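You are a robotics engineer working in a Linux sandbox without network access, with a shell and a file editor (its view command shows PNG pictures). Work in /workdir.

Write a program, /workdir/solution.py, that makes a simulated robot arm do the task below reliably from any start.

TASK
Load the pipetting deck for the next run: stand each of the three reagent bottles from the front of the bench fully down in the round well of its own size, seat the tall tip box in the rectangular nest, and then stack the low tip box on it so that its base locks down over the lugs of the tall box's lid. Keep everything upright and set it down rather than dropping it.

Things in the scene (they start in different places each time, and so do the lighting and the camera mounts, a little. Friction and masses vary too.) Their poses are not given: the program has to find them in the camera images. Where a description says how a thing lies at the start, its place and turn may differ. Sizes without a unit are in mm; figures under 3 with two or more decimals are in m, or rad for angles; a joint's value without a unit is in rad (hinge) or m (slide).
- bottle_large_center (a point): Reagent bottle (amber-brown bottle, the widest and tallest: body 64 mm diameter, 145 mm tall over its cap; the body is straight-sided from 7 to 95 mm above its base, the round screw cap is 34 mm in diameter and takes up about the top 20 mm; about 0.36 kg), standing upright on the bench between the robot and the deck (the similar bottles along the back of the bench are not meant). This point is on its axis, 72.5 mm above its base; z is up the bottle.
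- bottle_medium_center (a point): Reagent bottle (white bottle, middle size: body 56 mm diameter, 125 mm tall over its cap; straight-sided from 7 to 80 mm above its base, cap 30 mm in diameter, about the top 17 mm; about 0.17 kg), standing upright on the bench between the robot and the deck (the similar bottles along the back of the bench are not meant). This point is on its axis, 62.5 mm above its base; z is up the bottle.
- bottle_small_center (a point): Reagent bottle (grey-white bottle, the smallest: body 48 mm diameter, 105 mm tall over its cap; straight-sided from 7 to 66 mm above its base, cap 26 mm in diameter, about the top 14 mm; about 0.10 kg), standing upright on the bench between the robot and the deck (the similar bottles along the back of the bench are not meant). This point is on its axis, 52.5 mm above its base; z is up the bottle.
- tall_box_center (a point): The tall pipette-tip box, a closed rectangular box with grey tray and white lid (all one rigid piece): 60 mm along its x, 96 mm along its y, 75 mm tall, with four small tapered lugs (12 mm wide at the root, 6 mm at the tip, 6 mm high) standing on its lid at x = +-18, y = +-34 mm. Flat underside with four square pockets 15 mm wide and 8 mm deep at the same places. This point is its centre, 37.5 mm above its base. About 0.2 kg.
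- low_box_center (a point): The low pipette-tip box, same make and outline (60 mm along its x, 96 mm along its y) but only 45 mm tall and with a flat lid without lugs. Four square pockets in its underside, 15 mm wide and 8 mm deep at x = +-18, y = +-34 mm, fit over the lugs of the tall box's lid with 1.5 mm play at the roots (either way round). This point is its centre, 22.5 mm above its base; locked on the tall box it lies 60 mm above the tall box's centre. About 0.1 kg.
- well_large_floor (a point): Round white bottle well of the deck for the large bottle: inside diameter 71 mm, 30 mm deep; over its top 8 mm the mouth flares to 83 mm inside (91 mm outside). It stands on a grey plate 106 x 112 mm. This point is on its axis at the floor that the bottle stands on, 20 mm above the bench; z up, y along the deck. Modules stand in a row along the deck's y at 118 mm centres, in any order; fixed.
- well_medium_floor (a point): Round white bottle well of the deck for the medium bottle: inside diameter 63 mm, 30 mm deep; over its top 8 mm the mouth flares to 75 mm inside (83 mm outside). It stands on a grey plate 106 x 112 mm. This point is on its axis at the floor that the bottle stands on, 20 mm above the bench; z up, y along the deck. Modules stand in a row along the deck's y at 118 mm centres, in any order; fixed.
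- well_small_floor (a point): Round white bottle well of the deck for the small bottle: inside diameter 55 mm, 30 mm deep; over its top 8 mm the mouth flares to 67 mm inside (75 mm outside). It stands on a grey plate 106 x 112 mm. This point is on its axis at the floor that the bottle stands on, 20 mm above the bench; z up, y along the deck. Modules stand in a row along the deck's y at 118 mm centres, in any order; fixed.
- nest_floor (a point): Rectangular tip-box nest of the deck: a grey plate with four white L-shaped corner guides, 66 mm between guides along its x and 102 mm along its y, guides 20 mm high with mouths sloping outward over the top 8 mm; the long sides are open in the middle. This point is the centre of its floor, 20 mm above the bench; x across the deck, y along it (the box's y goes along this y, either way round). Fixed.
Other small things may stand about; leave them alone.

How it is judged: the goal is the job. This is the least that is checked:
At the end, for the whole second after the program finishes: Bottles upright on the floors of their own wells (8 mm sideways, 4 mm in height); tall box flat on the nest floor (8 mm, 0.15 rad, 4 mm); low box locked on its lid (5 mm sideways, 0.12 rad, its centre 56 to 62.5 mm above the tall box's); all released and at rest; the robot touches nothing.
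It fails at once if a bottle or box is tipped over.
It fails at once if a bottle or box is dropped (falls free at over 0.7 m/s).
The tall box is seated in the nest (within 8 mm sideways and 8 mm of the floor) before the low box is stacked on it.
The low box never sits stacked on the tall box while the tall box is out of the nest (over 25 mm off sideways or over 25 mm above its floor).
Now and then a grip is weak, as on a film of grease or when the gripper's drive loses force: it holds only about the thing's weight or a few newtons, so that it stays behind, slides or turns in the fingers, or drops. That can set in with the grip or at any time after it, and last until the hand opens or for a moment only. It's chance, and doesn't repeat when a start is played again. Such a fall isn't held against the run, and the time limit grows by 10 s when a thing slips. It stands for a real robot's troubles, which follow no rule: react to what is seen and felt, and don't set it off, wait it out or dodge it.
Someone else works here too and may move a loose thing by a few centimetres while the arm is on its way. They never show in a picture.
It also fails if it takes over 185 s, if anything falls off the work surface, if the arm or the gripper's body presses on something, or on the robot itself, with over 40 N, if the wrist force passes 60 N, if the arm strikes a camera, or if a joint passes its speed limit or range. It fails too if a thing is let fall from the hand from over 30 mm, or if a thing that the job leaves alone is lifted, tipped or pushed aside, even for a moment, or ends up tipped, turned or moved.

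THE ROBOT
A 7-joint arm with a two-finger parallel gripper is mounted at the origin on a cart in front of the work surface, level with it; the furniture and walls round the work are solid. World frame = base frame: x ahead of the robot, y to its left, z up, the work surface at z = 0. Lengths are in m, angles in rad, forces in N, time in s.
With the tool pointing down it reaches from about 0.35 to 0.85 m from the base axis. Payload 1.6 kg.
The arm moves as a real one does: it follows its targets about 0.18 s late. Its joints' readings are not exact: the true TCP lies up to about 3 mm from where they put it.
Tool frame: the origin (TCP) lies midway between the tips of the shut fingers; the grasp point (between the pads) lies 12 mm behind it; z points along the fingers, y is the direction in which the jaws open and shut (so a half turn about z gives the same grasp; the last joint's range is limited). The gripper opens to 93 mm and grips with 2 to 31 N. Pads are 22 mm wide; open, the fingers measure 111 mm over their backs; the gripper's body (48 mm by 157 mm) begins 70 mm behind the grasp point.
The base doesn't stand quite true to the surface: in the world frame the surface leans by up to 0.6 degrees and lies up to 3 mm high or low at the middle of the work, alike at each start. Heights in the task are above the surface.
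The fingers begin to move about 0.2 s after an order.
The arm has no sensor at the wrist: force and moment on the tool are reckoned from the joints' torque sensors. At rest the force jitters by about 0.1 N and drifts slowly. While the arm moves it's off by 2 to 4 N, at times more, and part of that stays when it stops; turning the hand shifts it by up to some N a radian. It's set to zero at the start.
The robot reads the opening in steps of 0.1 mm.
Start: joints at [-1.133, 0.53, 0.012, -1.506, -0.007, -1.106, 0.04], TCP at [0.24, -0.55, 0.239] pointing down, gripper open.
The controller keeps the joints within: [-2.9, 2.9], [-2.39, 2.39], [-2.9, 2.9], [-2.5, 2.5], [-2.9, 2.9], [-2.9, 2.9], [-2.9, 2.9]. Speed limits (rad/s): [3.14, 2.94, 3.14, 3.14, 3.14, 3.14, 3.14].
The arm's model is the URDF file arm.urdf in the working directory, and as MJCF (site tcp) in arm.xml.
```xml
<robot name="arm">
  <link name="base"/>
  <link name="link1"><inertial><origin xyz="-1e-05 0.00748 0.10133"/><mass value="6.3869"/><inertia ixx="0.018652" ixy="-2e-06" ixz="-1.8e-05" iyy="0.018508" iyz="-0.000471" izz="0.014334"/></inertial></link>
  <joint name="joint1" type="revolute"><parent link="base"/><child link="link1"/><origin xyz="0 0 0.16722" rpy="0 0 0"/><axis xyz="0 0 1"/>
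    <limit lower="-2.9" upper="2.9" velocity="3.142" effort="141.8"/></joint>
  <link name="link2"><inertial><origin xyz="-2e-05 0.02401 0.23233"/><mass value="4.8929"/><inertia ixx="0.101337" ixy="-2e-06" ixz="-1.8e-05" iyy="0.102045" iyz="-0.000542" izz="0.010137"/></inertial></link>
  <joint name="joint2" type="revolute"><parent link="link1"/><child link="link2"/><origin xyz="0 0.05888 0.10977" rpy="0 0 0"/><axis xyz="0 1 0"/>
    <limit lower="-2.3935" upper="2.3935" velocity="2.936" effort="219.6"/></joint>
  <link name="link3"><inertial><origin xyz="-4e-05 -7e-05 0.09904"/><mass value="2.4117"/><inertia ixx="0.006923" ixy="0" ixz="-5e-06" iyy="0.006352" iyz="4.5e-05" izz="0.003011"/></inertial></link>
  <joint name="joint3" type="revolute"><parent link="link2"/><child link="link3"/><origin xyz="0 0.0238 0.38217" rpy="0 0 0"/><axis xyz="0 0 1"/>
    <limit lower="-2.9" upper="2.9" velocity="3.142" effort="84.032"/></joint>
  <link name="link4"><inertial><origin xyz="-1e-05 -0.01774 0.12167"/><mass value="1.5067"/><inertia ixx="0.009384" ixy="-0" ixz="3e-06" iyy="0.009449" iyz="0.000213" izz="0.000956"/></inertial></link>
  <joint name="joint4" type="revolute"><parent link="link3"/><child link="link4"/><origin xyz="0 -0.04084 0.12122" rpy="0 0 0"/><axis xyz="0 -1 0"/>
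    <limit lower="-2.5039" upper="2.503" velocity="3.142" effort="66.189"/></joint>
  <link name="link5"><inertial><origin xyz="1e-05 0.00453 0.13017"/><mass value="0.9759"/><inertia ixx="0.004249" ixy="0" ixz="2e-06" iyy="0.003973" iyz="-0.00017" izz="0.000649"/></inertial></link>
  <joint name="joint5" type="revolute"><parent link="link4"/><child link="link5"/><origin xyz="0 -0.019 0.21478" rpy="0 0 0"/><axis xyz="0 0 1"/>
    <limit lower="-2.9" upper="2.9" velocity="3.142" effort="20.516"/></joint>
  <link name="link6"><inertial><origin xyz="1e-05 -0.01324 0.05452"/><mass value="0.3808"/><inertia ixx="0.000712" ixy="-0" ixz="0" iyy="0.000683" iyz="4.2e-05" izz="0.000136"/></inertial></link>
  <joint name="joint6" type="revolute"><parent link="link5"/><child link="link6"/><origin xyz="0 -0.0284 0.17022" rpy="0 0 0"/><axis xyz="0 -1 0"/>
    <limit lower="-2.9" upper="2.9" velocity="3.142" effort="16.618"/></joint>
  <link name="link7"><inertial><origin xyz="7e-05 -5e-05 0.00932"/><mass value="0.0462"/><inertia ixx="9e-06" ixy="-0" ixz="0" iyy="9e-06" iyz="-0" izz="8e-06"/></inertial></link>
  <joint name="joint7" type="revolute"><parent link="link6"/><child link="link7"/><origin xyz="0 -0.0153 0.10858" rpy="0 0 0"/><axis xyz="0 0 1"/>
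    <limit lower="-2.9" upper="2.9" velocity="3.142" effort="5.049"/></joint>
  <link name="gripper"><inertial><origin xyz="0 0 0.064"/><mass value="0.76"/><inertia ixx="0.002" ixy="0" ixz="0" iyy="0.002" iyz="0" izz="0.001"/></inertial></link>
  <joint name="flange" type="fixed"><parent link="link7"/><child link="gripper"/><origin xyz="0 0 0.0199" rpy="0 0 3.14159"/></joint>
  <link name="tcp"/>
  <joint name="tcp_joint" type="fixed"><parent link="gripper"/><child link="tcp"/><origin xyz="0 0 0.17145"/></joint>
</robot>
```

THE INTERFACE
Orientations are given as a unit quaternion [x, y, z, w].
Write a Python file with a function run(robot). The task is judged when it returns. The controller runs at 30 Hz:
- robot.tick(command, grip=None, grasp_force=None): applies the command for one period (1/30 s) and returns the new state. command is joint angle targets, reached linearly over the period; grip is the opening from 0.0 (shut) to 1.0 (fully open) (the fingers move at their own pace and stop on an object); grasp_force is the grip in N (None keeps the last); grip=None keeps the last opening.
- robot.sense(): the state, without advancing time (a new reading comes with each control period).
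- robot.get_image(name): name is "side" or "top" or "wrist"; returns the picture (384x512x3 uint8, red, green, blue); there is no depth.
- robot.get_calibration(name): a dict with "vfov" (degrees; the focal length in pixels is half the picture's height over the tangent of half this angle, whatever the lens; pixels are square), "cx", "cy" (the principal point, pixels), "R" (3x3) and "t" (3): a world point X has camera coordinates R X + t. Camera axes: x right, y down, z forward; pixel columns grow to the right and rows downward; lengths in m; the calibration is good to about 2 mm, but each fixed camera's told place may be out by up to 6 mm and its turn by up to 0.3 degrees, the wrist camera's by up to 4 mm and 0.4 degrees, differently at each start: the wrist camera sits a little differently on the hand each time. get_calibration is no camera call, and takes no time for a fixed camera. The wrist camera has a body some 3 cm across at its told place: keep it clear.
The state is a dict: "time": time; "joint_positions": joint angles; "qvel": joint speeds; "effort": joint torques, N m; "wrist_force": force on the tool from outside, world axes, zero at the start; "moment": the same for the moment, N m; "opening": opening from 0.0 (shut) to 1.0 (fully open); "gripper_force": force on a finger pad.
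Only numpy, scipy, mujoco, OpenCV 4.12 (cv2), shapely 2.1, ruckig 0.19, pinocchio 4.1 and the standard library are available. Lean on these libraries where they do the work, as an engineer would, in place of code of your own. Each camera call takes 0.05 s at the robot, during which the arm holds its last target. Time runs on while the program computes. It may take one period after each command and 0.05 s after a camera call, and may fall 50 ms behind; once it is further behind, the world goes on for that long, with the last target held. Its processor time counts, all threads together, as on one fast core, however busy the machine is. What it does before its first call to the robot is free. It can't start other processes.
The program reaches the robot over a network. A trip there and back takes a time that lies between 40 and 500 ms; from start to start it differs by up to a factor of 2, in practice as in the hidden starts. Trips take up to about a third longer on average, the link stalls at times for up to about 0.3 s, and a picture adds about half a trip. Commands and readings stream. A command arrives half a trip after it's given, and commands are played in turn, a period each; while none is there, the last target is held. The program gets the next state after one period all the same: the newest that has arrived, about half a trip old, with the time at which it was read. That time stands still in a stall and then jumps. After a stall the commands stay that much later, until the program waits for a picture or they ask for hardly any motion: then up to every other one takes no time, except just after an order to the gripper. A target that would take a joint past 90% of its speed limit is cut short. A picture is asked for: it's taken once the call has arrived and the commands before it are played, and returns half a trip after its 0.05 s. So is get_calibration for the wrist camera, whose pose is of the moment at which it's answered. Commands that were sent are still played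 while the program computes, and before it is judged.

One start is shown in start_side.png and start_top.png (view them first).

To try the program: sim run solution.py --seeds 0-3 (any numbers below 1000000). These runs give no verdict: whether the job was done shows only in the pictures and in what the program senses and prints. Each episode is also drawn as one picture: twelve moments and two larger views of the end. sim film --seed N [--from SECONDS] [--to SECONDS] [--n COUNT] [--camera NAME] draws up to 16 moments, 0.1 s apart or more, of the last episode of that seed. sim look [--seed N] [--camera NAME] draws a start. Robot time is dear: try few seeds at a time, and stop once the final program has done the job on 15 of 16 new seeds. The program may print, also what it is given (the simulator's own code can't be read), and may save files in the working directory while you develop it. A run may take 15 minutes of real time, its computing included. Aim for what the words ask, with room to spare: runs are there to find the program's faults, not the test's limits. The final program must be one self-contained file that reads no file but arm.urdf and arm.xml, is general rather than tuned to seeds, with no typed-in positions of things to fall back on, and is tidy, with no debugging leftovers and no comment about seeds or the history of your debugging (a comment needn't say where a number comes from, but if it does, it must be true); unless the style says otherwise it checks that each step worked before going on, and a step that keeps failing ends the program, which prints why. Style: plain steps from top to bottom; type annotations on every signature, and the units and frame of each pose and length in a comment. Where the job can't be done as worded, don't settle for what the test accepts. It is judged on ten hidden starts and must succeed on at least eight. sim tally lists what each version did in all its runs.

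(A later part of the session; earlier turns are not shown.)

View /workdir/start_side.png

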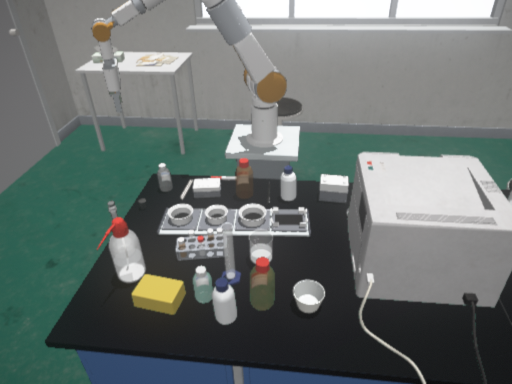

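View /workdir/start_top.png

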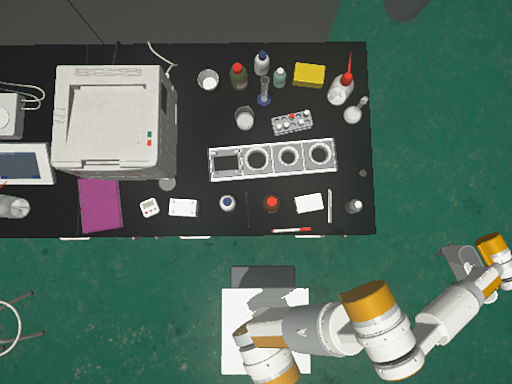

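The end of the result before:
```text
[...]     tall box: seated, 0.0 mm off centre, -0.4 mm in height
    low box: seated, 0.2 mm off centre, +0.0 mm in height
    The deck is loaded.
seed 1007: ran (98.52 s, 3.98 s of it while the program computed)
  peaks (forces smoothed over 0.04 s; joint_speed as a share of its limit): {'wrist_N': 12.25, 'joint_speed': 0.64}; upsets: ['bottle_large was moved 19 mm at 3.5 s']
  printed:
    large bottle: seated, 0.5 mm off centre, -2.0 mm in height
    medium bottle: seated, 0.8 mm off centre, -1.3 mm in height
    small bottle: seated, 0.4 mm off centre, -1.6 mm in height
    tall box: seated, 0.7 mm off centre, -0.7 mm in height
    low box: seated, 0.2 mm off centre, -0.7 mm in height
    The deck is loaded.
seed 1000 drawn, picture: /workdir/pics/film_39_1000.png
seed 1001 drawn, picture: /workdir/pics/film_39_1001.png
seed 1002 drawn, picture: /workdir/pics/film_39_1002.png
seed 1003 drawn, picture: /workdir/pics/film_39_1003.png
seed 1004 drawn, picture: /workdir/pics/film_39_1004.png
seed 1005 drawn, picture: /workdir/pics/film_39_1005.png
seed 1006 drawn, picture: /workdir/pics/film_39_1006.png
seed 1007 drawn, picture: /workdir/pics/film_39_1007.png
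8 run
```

```bash
cd /workdir && ls pics | tail -20; sim tally | tail -20; md5sum solution.py; python -c "
import cv2,numpy as np
ims=[cv2.imread(f'pics/film_39_{s}.png') for s in range(1000,1008)]
print(ims[0].shape)
c=[i[675:] for i in ims]
cv2.imwrite('e1.png',np.vstack([np.hstack(c[0:2]),np.hstack(c[2:4])]))
cv2.imwrite('e2.png',np.vstack([np.hstack(c[4:6]),np.hstack(c[6:8])]))
"
```

```bash
cd /workdir && cat solution.py
```

```text
look_43.png
look_44.png
look_45.png
look_46.png
look_47.png
look_48.png
look_49.png
look_5.png
look_50.png
look_51.png
look_52.png
look_53.png
look_54.png
look_55.png
look_56.png
look_6.png
look_7.png
look_8.png
look_9.png
part_0_13.png
versions 1-1: 1 runs
version 2, dev/probe1.py: 2 runs, on seeds 0-1; peak wrist force 1 N, highest fall 0 mm, largest shift of a thing to be left alone 0 mm
version 3, dev/rec.py: 1 runs, on seeds 0; peak wrist force 0 N, highest fall 0 mm, largest shift of a thing to be left alone 0 mm
version 4, dev/rec.py: 1 runs, on seeds 0; peak wrist force 15 N, highest fall 10 mm, largest shift of a thing to be left alone 0 mm
version 5, dev/rec.py: 2 runs, on seeds 1-2; peak wrist force 29 N, highest fall 0 mm, largest shift of a thing to be left alone 0 mm
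version 6, dev/rec.py: 4 runs, on seeds 3-6; peak wrist force 15 N, highest fall 0 mm, largest shift of a thing to be left alone 0 mm
version 7, dev/rec.py: 6 runs, on seeds 7-12; peak wrist force 16 N, highest fall 0 mm, largest shift of a thing to be left alone 0 mm
version 8, dev/inj.py: 2 runs, on seeds 13-14; peak wrist force 14 N, highest fall 63 mm, largest shift of a thing to be left alone 0 mm
version 9, dev/inj.py: 4 runs, on seeds 15-18; peak wrist force 15 N, highest fall 58 mm, largest shift of a thing to be left alone 104 mm
version 10, dev/inj.py: 2 runs, on seeds 19-20; peak wrist force 15 N, highest fall 57 mm, largest shift of a thing to be left alone 3 mm
version 11, dev/inj.py: 2 runs, on seeds 20-21; peak wrist force 15 N, highest fall 63 mm, largest shift of a thing to be left alone 4 mm
version 12, dev/rec.py: 4 runs, on seeds 141,210,296,304; peak wrist force 19 N, highest fall 0 mm, largest shift of a thing to be left alone 0 mm
version 13, solution.py as it stands: 8 runs, on seeds 1000-1007; peak wrist force 22 N, highest fall 2 mm, largest shift of a thing to be left alone 0 mm
d1857832dd150328a0c90a3b279a5b07  solution.py
(1125, 1200, 3)
```

```text
"""Load the pipetting deck: three bottles into their wells, two tip boxes into the nest.

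The top camera gives the rough layout. The wrist camera, calibrated on the deck at the
start, measures each thing before it is gripped, in the hand, and after it is set down.

Lengths are in m, angles in rad, forces in N, times in s, picture places in pixels.
A "frame" is a 4x4 matrix and a "pose" is [x, y, z, yaw, pitch, roll]; both are in the
world frame unless a comment says otherwise. Every frame has its z upward:
  hand   origin at the TCP, x towards the wrist camera, y along the jaws' travel
  thing  origin at the centre of its base, x along a box's long side
  deck   origin on the bench under the deck's middle, y along the row of modules
"""
from __future__ import annotations

import itertools
from dataclasses import dataclass, field
from typing import Any, Callable, Sequence

import cv2
import mujoco
import numpy as np
import ruckig
import shapely
from scipy.ndimage import binary_fill_holes
from scipy.optimize import approx_fprime, linear_sum_assignment
from scipy.spatial.transform import Rotation

Array = np.ndarray
cv2.setNumThreads(1)

PERIOD = 1 / 30          # s
FULL_OPENING = 0.093     # m between the pads
GRIP_FORCE = 28.0        # N
JAW_PLAY = 0.007         # m left on each side of a thing by the opened fingers
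HOVER = 0.020            # m from a thing's top up to the TCP while looking at it
MARGIN = 0.012           # m to keep above obstacles on the way
CARRY_HEIGHT = 0.080     # m from the bench up to the base of a carried thing, at the least
YAW_RANGE = 2.6          # rad the hand may turn either way from facing away from the base
GOOD_FIT = 0.75          # share of an outline on edges that leaves no doubt
FAIR_FIT = 0.60          # share of an outline on edges that is still trusted
ATTEMPTS = 5             # tries at one thing before giving up

DECK_SIZE = (0.130, 0.480)   # m along the deck's x and y
MODULE_PITCH = 0.118         # m along the deck's y
FLOOR_HEIGHT = 0.020         # m above the bench: floors of the wells and the nest
RIM_HEIGHT = 0.050           # m above the bench: rims of the wells
BULKY_HEIGHT = 0.30          # m above the bench, assumed for big equipment


class Failure(Exception):
    """A step keeps failing, so the program ends."""


class Retry(Exception):
    """A step went wrong; the hand is empty and the thing can be tried again."""


# ---------------------------------------------------------------- geometry

def frame(x: float = 0, y: float = 0, z: float = 0,
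          yaw: float = 0, pitch: float = 0, roll: float = 0) -> Array:
    """The frame of a pose (m, rad)."""
    result = np.eye(4)
    result[:3, :3] = Rotation.from_euler("ZYX", [yaw, pitch, roll]).as_matrix()
    result[:3, 3] = x, y, z
    return result


def pose_of(matrix: Array, near_yaw: float = 0.0) -> Array:
    """The pose of a frame, with its yaw within half a turn of near_yaw (rad)."""
    yaw, pitch, roll = Rotation.from_matrix(matrix[:3, :3]).as_euler("ZYX")
    return np.r_[matrix[:3, 3], near_yaw + wrap(yaw - near_yaw), pitch, roll]


def wrap(angle: float, period: float = 2 * np.pi) -> float:
    """The equivalent angle (rad) nearest to zero."""
    return (angle + period / 2) % period - period / 2


def inverse(matrix: Array) -> Array:
    """The parent's frame as seen from a frame."""
    return np.linalg.inv(matrix)


def apply(matrix: Array, points: Array) -> Array:
    """Points (m) given in a frame, expressed in that frame's parent."""
    return points @ matrix[:3, :3].T + matrix[:3, 3]


def tilt_of(matrix: Array) -> float:
    """The angle (rad) between a frame's z and its parent's."""
    return float(np.arccos(np.clip(matrix[2, 2], -1, 1)))


def upright(matrix: Array) -> Array:
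    """The same frame without its tilt."""
    return frame(*pose_of(matrix)[:4])


def at_height(pose: Array, z: float) -> Array:
    """The same pose at another height (m)."""
    return np.r_[pose[:2], z, pose[3:]]


def grid(*axes: Sequence[float] | Array) -> Array:
    """Every combination of the axes' values, one to a row."""
    return np.stack(np.meshgrid(*axes), -1).reshape(-1, len(axes))


def span(half: float, step: float) -> Array:
    """Values from -half to half through zero."""
    return step * np.arange(-round(half / step), round(half / step) + 1)


def ring(radius: float, z: float, count: int = 48) -> Array:
    """Points (m) of a level circle round the z axis."""
    angles = np.linspace(0, 2 * np.pi, count, endpoint=False)
    return np.c_[radius * np.cos(angles), radius * np.sin(angles), np.full(count, z)]


def oblong(half_x: float, half_y: float, z: float) -> Array:
    """Corners (m) of a level rectangle round the z axis."""
    return np.array([[half_x, half_y, z], [-half_x, half_y, z],
                     [-half_x, -half_y, z], [half_x, -half_y, z]])


# ---------------------------------------------------------------- the things

@dataclass(eq=False)
class Part:
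    """A convex piece whose outline shows in a picture."""
    points: Array    # m, in its owner's frame
    contrast: int    # 1 brighter than its surroundings, -1 darker, 0 either


@dataclass(eq=False)
class Thing:
    name: str
    colour: str              # of its cap or lid
    is_box: bool
    width: float             # m between the pads when gripped
    height: float            # m
    grip_height: float       # m from its base up to the TCP when gripped
    play: float              # m it can stand off centre when down in its seat
    parts: list[Part]        # cap or lid first, then the body
    solids: list[Array]      # top outlines (m, own frame) of the prisms that enclose it
    module: list[Part]       # its well or nest, in a frame on the bench under the module
    frame: Array = field(default_factory=lambda: np.eye(4))   # where it was last seen
    seat: Array = field(default_factory=lambda: np.eye(4))    # where it belongs
    skew: Array = field(default_factory=lambda: np.eye(4))    # its visible shell, in its own frame
    known: bool = False      # whether the wrist camera has confirmed what it is


def make_bottle(name: str, colour: str, diameter: float, height: float, shoulder: float,
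                cap_diameter: float, cap_height: float, grip_height: float) -> Thing:
    """A bottle and its well; sizes in m, heights from the bottle's base."""
    radius, cap = diameter / 2, cap_diameter / 2
    cap_profile = [(cap - 0.0005, height - 0.0007), (cap - 0.0005, height - cap_height - 0.0012)]
    body_profile = [(radius - 0.0037, 0.001), (radius - 0.0002, 0.006),
                    (radius - 0.0002, shoulder + 0.0045), (radius - 0.0035, shoulder + 0.013)]
    parts = [Part(np.vstack([ring(*circle) for circle in profile]), 0)
             for profile in (cap_profile, body_profile)]
    solids = [ring(radius, height - cap_height - 0.010, 16), ring(cap, height, 16)]
    well = Part(np.r_[ring(radius + 0.0128, RIM_HEIGHT), ring(radius + 0.0075, FLOOR_HEIGHT)], 1)
    return Thing(name, colour, False, diameter, height, grip_height, 0.0035, parts, solids, [well])


def make_box(name: str, height: float, lugs: float, grip_height: float, play: float) -> Thing:
    """A tip box and the dark mat of the nest; sizes in m, heights from the box's base."""
    lid = oblong(0.0475, 0.0295, height - 0.001)
    parts = [Part(lid, 0), Part(np.r_[lid, oblong(0.048, 0.030, 0)], 0)]
    mat = Part(oblong(0.028, 0.046, FLOOR_HEIGHT), -1)
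    return Thing(name, "white", True, 0.060, height, grip_height, play, parts,
                 [oblong(0.048, 0.030, height + lugs)], [mat])


def make_things() -> list[Thing]:
    """The five things, tallest first; sizes in m."""
    return [make_bottle("large bottle", "red", 0.064, 0.145, 0.095, 0.034, 0.020, 0.071),
            make_bottle("medium bottle", "blue", 0.056, 0.125, 0.080, 0.030, 0.017, 0.054),
            make_bottle("small bottle", "white", 0.048, 0.105, 0.066, 0.026, 0.014, 0.042),
            make_box("tall box", 0.075, 0.006, 0.042, 0.004),
            make_box("low box", 0.045, 0, 0.023, 0.002)]


# ---------------------------------------------------------------- vision

class View:
    """A picture and the camera that took it."""

    def __init__(self, picture: Array, lens: dict[str, Any], camera: Array, rows: int) -> None:
        self.picture = cv2.GaussianBlur(picture.astype(np.float32), (0, 0), 0.8)
        self.focal = picture.shape[0] / 2 / np.tan(np.radians(lens["vfov"]) / 2)
        self.centre = np.array([lens["cx"], lens["cy"]])
        self.camera = camera                              # frame: x right, y down, z forward
        self.limit = np.array([picture.shape[1], rows])   # pixels that show the scene

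    def pixels(self, points: Array) -> Array:
        """Where world points (m) show."""
        local = apply(inverse(self.camera), points)
        return self.centre + self.focal * local[..., :2] / local[..., 2:]

    def shows(self, pixels: Array) -> Array:
        """Which pixel places lie in the part of the picture that shows the scene."""
        return ((pixels > 2) & (pixels < self.limit - 3)).all(-1)

    def ground(self, pixels: Array, z: float) -> Array:
        """The world x, y (m) of what the pixels show at height z (m)."""
        rays = np.c_[(pixels - self.centre) / self.focal, np.ones(len(pixels))] @ self.camera[:3, :3].T
        return self.camera[:2, 3] + rays[:, :2] * (z - self.camera[2, 3]) / rays[:, 2:]

    def colours(self, pixels: Array) -> Array:
        """Red, green and blue at a two-dimensional array of pixel places."""
        return cv2.remap(self.picture, pixels.astype(np.float32), None, cv2.INTER_LINEAR,
                         borderMode=cv2.BORDER_REPLICATE)


def camera_frame(lens: dict[str, Any]) -> Array:
    """The camera's frame as its calibration tells it."""
    world_to_camera = np.eye(4)
    world_to_camera[:3, :3], world_to_camera[:3, 3] = lens["R"], lens["t"]
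    return inverse(world_to_camera)


def has_colour(rgb: Array, colour: str) -> Array:
    """Which samples are red, blue or white, whether lit or in shadow."""
    red, green, blue = np.moveaxis(rgb, -1, 0)
    if colour == "red":
        return (red > 1.5 * green) & (green - blue < 0.35 * (red - blue))
    if colour == "blue":
        return (blue > 1.2 * red) & (blue > 1.15 * green)
    return (rgb.min(-1) > 70) & (rgb.min(-1) > 0.7 * rgb.max(-1))


def outline(view: View, where: Array, parts: list[Part]) -> tuple[Array, Array, Array]:
    """Visible outline points (m, own frame) of parts standing at a frame, with their outward
    normals in the picture and their contrast. Earlier parts hide later ones."""
    rows, in_front = [], []
    for part in parts:
        pixels = view.pixels(apply(where, part.points))
        corners = cv2.convexHull(pixels.astype(np.float32), returnPoints=False)[:, 0]
        loop = np.r_[corners, corners[0]]
        sides = np.diff(pixels[loop], axis=0)
        lengths = np.linalg.norm(sides, axis=1)
        normals = sides[:, ::-1] * [1, -1] / lengths[:, None]
        along = np.r_[0, np.cumsum(lengths)]
        count = int(np.clip(along[-1] / 4, 16, 120))
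        marks = (np.arange(count) + 0.5) * along[-1] / count
        points = np.stack([np.interp(marks, along, axis) for axis in part.points[loop].T], 1)
        shown = view.pixels(apply(where, points))
        visible = view.shows(shown)
        for front_normals, front_offsets in in_front:
            visible &= (shown @ front_normals.T - front_offsets).max(1) > 2
        in_front.append((normals, (pixels[corners] * normals).sum(1)))
        side = np.searchsorted(along, marks) - 1
        rows.append(np.c_[points, normals[side], np.full(count, part.contrast)][visible])
    table = np.vstack(rows)
    return table[:, :3], table[:, 3:5], table[:, 5]


def edge_strength(step: Array, contrast: Array) -> Array:
    """How strongly inside-minus-outside colour steps show an edge of the given contrast."""
    most = np.maximum(np.maximum(step[..., 0], step[..., 1]), step[..., 2])
    least = np.minimum(np.minimum(step[..., 0], step[..., 1]), step[..., 2])
    return np.where(contrast > 0, most, np.where(contrast < 0, -least, np.maximum(most, -least)))


def score_shifts(view: View, where: Array, parts: list[Part], shifts: Array, slack: float) -> Array:
    """How well (0 to 1) the outline lies on edges, to within slack pixels, for each world
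    shift (m) of the frame."""
    points, normals, contrast = outline(view, where, parts)
    if len(points) < 12 or len(shifts) == 0:
        return np.zeros(len(shifts))
    pixels = view.pixels(apply(where, points) + shifts[:, None])
    step = view.colours(pixels - slack * normals) - view.colours(pixels + slack * normals)
    return (np.tanh(edge_strength(step, contrast).clip(0) / (14 * slack)) * view.shows(pixels)).mean(1)


def search(view: View, thing: Thing, parts: list[Part], starts: list[Array], shifts: Array,
           slack: float, count: int) -> list[Array]:
    """The best distinct frames for a thing among the start frames moved by world shifts (m)."""
    spots = oblong(0.032, 0.016, thing.height) if thing.is_box else ring(0.004, thing.height, 2)
    found = []
    for start in starts:
        pixels = view.pixels(apply(start, spots) + shifts[:, None])
        likely = shifts[(has_colour(view.colours(pixels), thing.colour) | ~view.shows(pixels)).all(1)]
        scores = score_shifts(view, start, parts, likely, slack)
        found += [(scores[i], start, likely[i]) for i in np.argsort(-scores)[:20 * count]]
    best: list[Array] = []
    for _, start, shift in sorted(found, key=lambda entry: -entry[0]):
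        if all(np.linalg.norm(start[:3, 3] + shift - other[:3, 3]) > 0.012 for other in best):
            best.append(frame(*shift) @ start)
        if len(best) == count:
            break
    return best


def match_edges(view: View, where: Array, parts: list[Part],
                reach: float) -> tuple[Array, Array, Array, int]:
    """Seek an edge within reach (pixels) across each outline point. Gives the points that found
    one, their normals, the edges' places along the normals, and the number of points tried."""
    points, normals, contrast = outline(view, where, parts)
    if len(points) == 0:
        return points, normals, np.zeros(0), 0
    pixels = view.pixels(apply(where, points))
    offsets = span(reach + 1, 0.5)
    across = pixels[:, None] + offsets[:, None] * normals[:, None]
    tangents = normals[:, None, ::-1] * [1, -1]
    profile = sum(view.colours(across + side * tangents) for side in (-1.2, 0, 1.2)) / 3
    strength = edge_strength(profile[:, :-2] - profile[:, 2:], contrast[:, None])
    before, here, after = strength[:, :-2], strength[:, 1:-1], strength[:, 2:]
    offsets = offsets[2:-2]
    peaks = (here >= before) & (here > after) & (here > 4)
    merit = peaks * np.sqrt(np.abs(here)) * np.exp(-0.5 * (offsets / reach) ** 2)
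    hit = np.flatnonzero(peaks.any(1))
    best = hit, merit[hit].argmax(1)
< truncated lines 317-714 >
...0.03, 0.004, 0.006],
                 (14, 14, 10, 6, 3, 2, 2), [0.003, 0.003, 0.003, 0.02, 0.004, 0.004])
    if result.support < 0.6:
        raise Failure("the deck's modules do not fit the wrist pictures")

    arm.mount = arm.mount @ result.remount
    cell.deck = result.frame
    in_top = fit([top], cell.deck, parts, [0.01, 0.01, 0, 0.01, 0, 0], (4, 4, 3, 2, 2))
    cell.top_error = cell.deck[:3, 3] - in_top.frame[:3, 3]
    for thing, slot in zip(owners, order):
        thing.seat = upright(cell.deck @ slots[slot] @ frame(z=FLOOR_HEIGHT, yaw=np.pi / 2))


def sharpen(view: View, thing: Thing, shell: Array) -> Array:
    """Shift a shell's frame by a few mm to where most of its outline lies on an edge. Unlike a
    fit, this is not drawn to a stronger edge that runs beside part of the outline."""
    shifts = grid(span(0.003, 0.0006), span(0.003, 0.0006), span(0.003, 0.0015))
    return frame(*shifts[score_shifts(view, shell, thing.parts, shifts, 1.0).argmax()]) @ shell


def sight(view: View, thing: Thing, guess: Array, radius: float) -> Fit:
    """Find the shell of a thing in a wrist view, within radius (m) of a guessed frame."""
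    yaws = span(0.06 + 9 * radius, 0.06) if thing.is_box else [0]
    starts = [guess @ frame(yaw=yaw) @ thing.skew for yaw in yaws]
    shifts = grid(span(radius, 0.0025), span(radius, 0.0025), [0])
    lean = 0.005 if thing.is_box else 0.03
    doubt = [0.004, 0.004, 0.003, 0.05 * thing.is_box, lean, lean]
    fits = []
    for start in [guess @ thing.skew] + search(view, thing, thing.parts, starts, shifts, 2.5, 2):
        fits += [fit([view], sharpen(view, thing, start), thing.parts, doubt, (1.5, 1.5, 1.5)),
                 fit([view], start, thing.parts, doubt, (6, 4, 2, 2))]
    return max(fits, key=lambda result: result.support - 10 * abs(result.frame[2, 3] - guess[2, 3]))


def sight_leaning(view: View, thing: Thing, starts: list[Array], shifts: Array) -> Fit:
    """Find the shell of a thing that may lean, from start frames moved by world shifts (m)."""
    doubt = [0.01, 0.01, 0.01, 0.1 * thing.is_box, 0.12, 0.12]
    fits = [fit([view], start, thing.parts, doubt, reaches)
            for start in search(view, thing, thing.parts, starts, shifts, 3.0, 3)
            for reaches in ((4, 3, 2, 2), (10, 8, 8, 6, 4, 3, 2, 2))]
    return best_of(fits)


def sight_fallen(view: View, cell: Cell, thing: Thing, radius: float) -> Fit:
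    """Find the shell of a thing within radius (m) of where it was, at any turn: on the bench
    or, if it was near the deck, anywhere up to just above its seat."""
    place = pose_of(thing.frame)
    bench = cell.bench_height(place)
    near_deck = shapely.Polygon(cell.deck_solid()[:, :2]).distance(shapely.Point(place[:2])) < radius
    yaws = np.arange(0, np.pi, 0.08) if thing.is_box else [0]
    shifts = grid(span(radius, 0.004), span(radius, 0.004), [0])
    fits = [sight_leaning(view, thing, [frame(*place[:2], z, place[3] + yaw) for yaw in yaws], shifts)
            for z in (np.arange(bench, thing.seat[2, 3] + 0.035, 0.02) if near_deck else [bench])]
    return best_of([result for result in fits if result.frame[2, 3] > bench - 0.008])


def sight_standing(view: View, cell: Cell, thing: Thing) -> Fit:
    """Find the shell of a thing under the hovering hand: about where it was, or else however it
    may have come down. Standing level, in its seat or on the bench, is believed if it fits as well."""
    best = sight(view, thing, thing.frame, 0.055)
    if best.support < GOOD_FIT:
        other = sight_fallen(view, cell, thing, 0.05)
        best = other if other.support > best.support + 0.1 else best
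    pose, seat = pose_of(best.frame), pose_of(thing.seat)
    if np.linalg.norm(pose[:2] - seat[:2]) < 0.06:
        level = frame(*seat[:3], pose[3] - thing.is_box * wrap(pose[3] - seat[3], np.pi))
    else:
        level = frame(*pose[:2], cell.bench_height(pose), pose[3])
    if abs(pose[2] - level[2, 3]) < 0.004 and not leans(thing, best.frame):
        return best
    other = sight(view, thing, level, 0.015)
    return other if other.support > best.support - 0.05 else best


def sight_held(arm: Arm, thing: Thing, held: Array) -> Fit:
    """Measure a thing's frame in the hand, given the frame it had there before. It may have
    slid down or turned about the pads since, or a bottle may be caught askew by its shoulder."""
    view, hand, shell = arm.look(), arm.hand(), held @ thing.skew
    doubt = [0.002, 0.002, 0.002, 0.02 * thing.is_box, 0.01, 0.01]
    best = fit([view], hand @ shell, thing.parts, doubt, (2, 2, 2))
    pads = frame(z=0.012)   # the middle of the pads, hand frame
    starts = [hand @ pads @ frame(pitch=pitch) @ inverse(pads) @ shell for pitch in span(0.6, 0.05)]
    shifts = grid(span(0.008, 0.002), [0], np.arange(-0.07, 0.007, 0.002)) @ hand[:3, :3].T
    others = [fit([view], start, thing.parts, doubt, (4, 3, 2, 2))
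              for start in search(view, thing, thing.parts, starts, shifts, 2.5, 2)]
    if abs(arm.opening() - thing.width) > 0.004 and best_of(others + [best]).support < GOOD_FIT:
        starts = [hand @ frame(pitch=pitch, roll=roll) @ frame(z=-thing.height, yaw=pose_of(held)[3])
                  for pitch, roll in grid(span(0.48, 0.12), span(0.48, 0.12))]
        shifts = grid(span(0.033, 0.003), span(0.015, 0.003), np.arange(0, 0.055, 0.006)) @ hand[:3, :3].T
        others.append(sight_leaning(view, thing, starts, shifts))
    best = best_of([best] + [other for other in others if other.support > best.support + 0.1])
    return Fit(inverse(hand) @ best.frame @ inverse(thing.skew), best.remount, best.support)


def leans(thing: Thing, shell: Array) -> bool:
    """Whether a shell is clearly tilted. Even a standing bottle's shell looks a little askew."""
    return tilt_of(shell) > (0.03 if thing.is_box else 0.07)


def note(thing: Thing, shell: Array) -> Array:
    """Record where a thing's shell was seen; gives the shift as a pose in its former frame.
    Unless it leans, the thing is taken to stand upright through the middle of its shell."""
    before, thing.frame = thing.frame, shell @ inverse(thing.skew)
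    if not leans(thing, shell):
        middle = np.array([0, 0, thing.height / 2])
        thing.frame = frame(*(apply(shell, middle) - middle), pose_of(shell)[3])
        thing.skew = np.eye(4) if thing.is_box else inverse(thing.frame) @ shell
    return pose_of(inverse(before) @ thing.frame)


def find_again(arm: Arm, cell: Cell, thing: Thing) -> None:
    """Find a thing that is not where it was: from above that place, else with the top camera."""
    place = thing.frame[:3, 3]
    arm.gap = FULL_OPENING
    arm.move([at_height(arm.pose, max(arm.pose[2], 0.25))], 0.25)
    eye = apply(frame(*place[:2], 0.25, arm.pose[3]), np.array([-0.02, 0, 0]))
    travel(arm, cell, np.r_[eye, arm.pose[3], 0, 0])
    seen = sight_fallen(arm.look(), cell, thing, 0.10)
    others = [other for other in cell.things if other is not thing]
    apart = min(np.linalg.norm((seen.frame - other.frame)[:3, 3]) for other in others)   # m
    if seen.support > FAIR_FIT and apart > 0.04:
        note(thing, seen.frame)
        return
    travel(arm, cell, cell.park)
    arm.settle()
    thing.frame = cell.on_bench(spot_thing(arm.look_from_top(), thing, cell.deck, others))


def is_seated(thing: Thing) -> bool:
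    """Whether a thing was last seen down in its seat."""
    error = inverse(thing.seat) @ thing.frame
    turn = wrap(pose_of(error)[3], np.pi) if thing.is_box else 0.0
    return bool(np.linalg.norm(error[:2, 3]) < thing.play + 0.0015 and abs(error[2, 3]) < 0.006
                and abs(turn) < 0.08 and tilt_of(error) < 0.03)


# ---------------------------------------------------------------- the steps

def grasp_pose(arm: Arm, cell: Cell, thing: Thing) -> Array:
    """The hand pose to grip a thing where it was last seen."""
    return best_hand_pose(arm, cell, thing, thing.frame, frame(z=-thing.grip_height))


def raised(pose: Array, distance: float) -> Array:
    """A hand pose drawn back along the fingers by distance (m)."""
    return np.r_[apply(frame(*pose), np.array([0, 0, distance])), pose[3:]]


def hover(arm: Arm, cell: Cell, thing: Thing) -> None:
    """Bring the open hand over a thing until a picture shows it there."""
    tall, low = cell.things[3:]
    for _ in range(ATTEMPTS):
        arm.gap = FULL_OPENING
        travel(arm, cell, raised(grasp_pose(arm, cell, thing), thing.height - thing.grip_height + HOVER))
        view = arm.look()
        if thing is tall and not tall.known:
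            as_tall, as_low = (sight(view, box, tall.frame, 0.055) for box in (tall, low))
            if as_low.support > max(as_tall.support, FAIR_FIT):
                tall.frame, low.frame = low.frame, upright(as_low.frame)
                continue
        seen = sight_standing(view, cell, thing)
        if seen.support < FAIR_FIT:
            find_again(arm, cell, thing)
            continue
        thing.known = True
        moved = note(thing, seen.frame)
        if np.linalg.norm(moved[:3]) < 0.008 and abs(moved[3]) < 0.15:
            return
    raise Failure(f"the {thing.name} cannot be found standing")


def let_go(arm: Arm, thing: Thing) -> None:
    """Open the fingers and draw back from the thing, which stands at its frame."""
    arm.open(thing.width + 2 * JAW_PLAY)
    top = apply(inverse(frame(*arm.pose)) @ thing.frame, np.array([0, 0, thing.height]))
    arm.move([raised(arm.pose, max(0.0, top[2] + HOVER))], 0.25)
    arm.gap = FULL_OPENING


def set_down(arm: Arm, thing: Thing, goal: Array, held: Array) -> None:
    """Lower the hand to the pose goal, until the thing (at the frame held in the hand) is felt
    to stand, and let go."""
    arm.move([at_height(goal, max(arm.pose[2], goal[2]))], 0.1, 0.5)
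    if arm.pose[2] < goal[2] + 0.006 or arm.feel_to(at_height(goal, goal[2] + 0.005), 0.02, 6.0):
        arm.feel_to(at_height(goal, goal[2] - 0.004), 0.007, 4.0)
    thing.frame = upright(arm.hand() @ held)
    let_go(arm, thing)


def grip(arm: Arm, cell: Cell, thing: Thing) -> Array:
    """From above a thing, go down round it and close the fingers. Gives its frame in the hand."""
    grasp = grasp_pose(arm, cell, thing)
    arm.gap = thing.width + 2 * JAW_PLAY
    travel(arm, cell, raised(grasp, thing.height - thing.grip_height + HOVER))
    if not arm.feel_to(grasp, 0.07, 7.0):
        let_go(arm, thing)
        raise Retry("the fingers met something on the way down")
    seen = sight(arm.look(), thing, thing.frame, 0.02)
    if seen.support < FAIR_FIT - 0.1 or np.linalg.norm(note(thing, seen.frame)[:2]) > 0.005:
        let_go(arm, thing)
        raise Retry("it is not between the fingers")
    arm.close()
    if abs(arm.opening() - thing.width) > 0.005 or arm.state["gripper_force"] < 0.75 * GRIP_FORCE:
        let_go(arm, thing)
        raise Retry("the fingers did not close firmly on it")
    return inverse(arm.hand()) @ thing.frame


def lift_off(arm: Arm, thing: Thing, gripped: Array) -> Array:
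    """Lift a gripped thing a little and check that it came along. Gives its frame in the hand."""
    arm.move([at_height(arm.pose, arm.pose[2] + 0.012)], 0.1, 0.5)
    held = sight_held(arm, thing, gripped).frame
    middle = np.array([0, 0, thing.grip_height])   # m, own frame: the point between the fingertips
    slid = np.linalg.norm(apply(held, middle) - apply(gripped, middle))   # m
    turned = tilt_of(inverse(gripped) @ held)                             # rad
    if slid > 0.004 or turned > 0.06 or arm.state["gripper_force"] < 0.75 * GRIP_FORCE:
        set_down(arm, thing, pose_of(thing.frame @ inverse(held), arm.pose[3]), held)
        raise Retry("the grip is weak")
    return held


def carry(arm: Arm, cell: Cell, thing: Thing, held: Array) -> Array:
    """Carry a thing to above its seat, stopping to look if the fingers' opening changes.
    Gives its frame in the hand, measured there."""
    sag = 0.0   # m that it may hang lower than it is thought to
    for _ in range(ATTEMPTS):
        goal = best_hand_pose(arm, cell, thing, thing.seat, held)
        rise = max(0.025, cell.bench_height(goal) + CARRY_HEIGHT - thing.seat[2, 3]) + sag   # m
        width = arm.opening()
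        arrived = arm.move(route(arm, cell, at_height(goal, goal[2] + rise), thing, held), 0.25, 0.7,
                           lambda: abs(arm.opening() - width) > 0.002)
        thing.frame = upright(arm.hand() @ held)
        arm.settle()
        if arm.opening() < 0.010:
            find_again(arm, cell, thing)
            raise Retry("it slid out of the fingers")
        unchanged = arrived and abs(arm.opening() - width) < 0.002
        seen = sight_held(arm, thing, held)
        if seen.support > FAIR_FIT:
            held = seen.frame
        if unchanged or np.linalg.norm((arm.hand() @ held - thing.seat)[:2, 3]) < 0.02:
            return held
        sag = 0.0 if seen.support > FAIR_FIT else 0.05
    raise Failure(f"the {thing.name} keeps slipping")


def load(arm: Arm, cell: Cell, thing: Thing) -> None:
    """Bring one thing to its seat and see it there, trying again when a step goes wrong."""
    hover(arm, cell, thing)
    for _ in range(ATTEMPTS):
        try:
            held = grip(arm, cell, thing)
            held = lift_off(arm, thing, held)
            held = carry(arm, cell, thing, held)
            set_down(arm, thing, best_hand_pose(arm, cell, thing, thing.seat, held), held)
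        except Retry as reason:
            print(f"{thing.name}: {reason}")
        hover(arm, cell, thing)
        if is_seated(thing):
            offset = (thing.frame - thing.seat)[:3, 3] * 1000   # mm
            print(f"{thing.name}: seated, {np.hypot(*offset[:2]):.1f} mm off centre, {offset[2]:+.1f} mm in height")
            return
    raise Failure(f"the {thing.name} is not seated after {ATTEMPTS} tries")


def load_deck(arm: Arm) -> None:
    """The whole job, step by step."""
    things = make_things()
    *bottles, tall, low = things

    top = arm.look_from_top()
    cell = Cell(things, spot_deck(top), spot_bulky(top), arm.pose)
    for index, thing in enumerate(things):
        thing.frame = spot_thing(top, thing, cell.deck, things[:index])
    if lug_shade(top, low) > lug_shade(top, tall):
        swap_boxes(tall, low, top.camera[:3, 3])

    survey_deck(arm, cell, top)
    for thing in things:
        thing.frame = cell.on_bench(thing.frame)

    # Tallest first, so that the gripper's body passes above whatever is still on the bench.
    for thing in bottles + [tall]:
        load(arm, cell, thing)
    low.seat = frame(*tall.frame[:2, 3], tall.seat[2, 3] + tall.height, pose_of(tall.frame)[3])
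    load(arm, cell, low)
    arm.move([at_height(arm.pose, 0.22)], 0.25)
    arm.settle()


def run(robot: Any) -> None:
    """Do the job, or print why it had to stop."""
    try:
        load_deck(Arm(robot))
        print("The deck is loaded.")
    except Failure as reason:
        print(f"Stopped: {reason}.")
```

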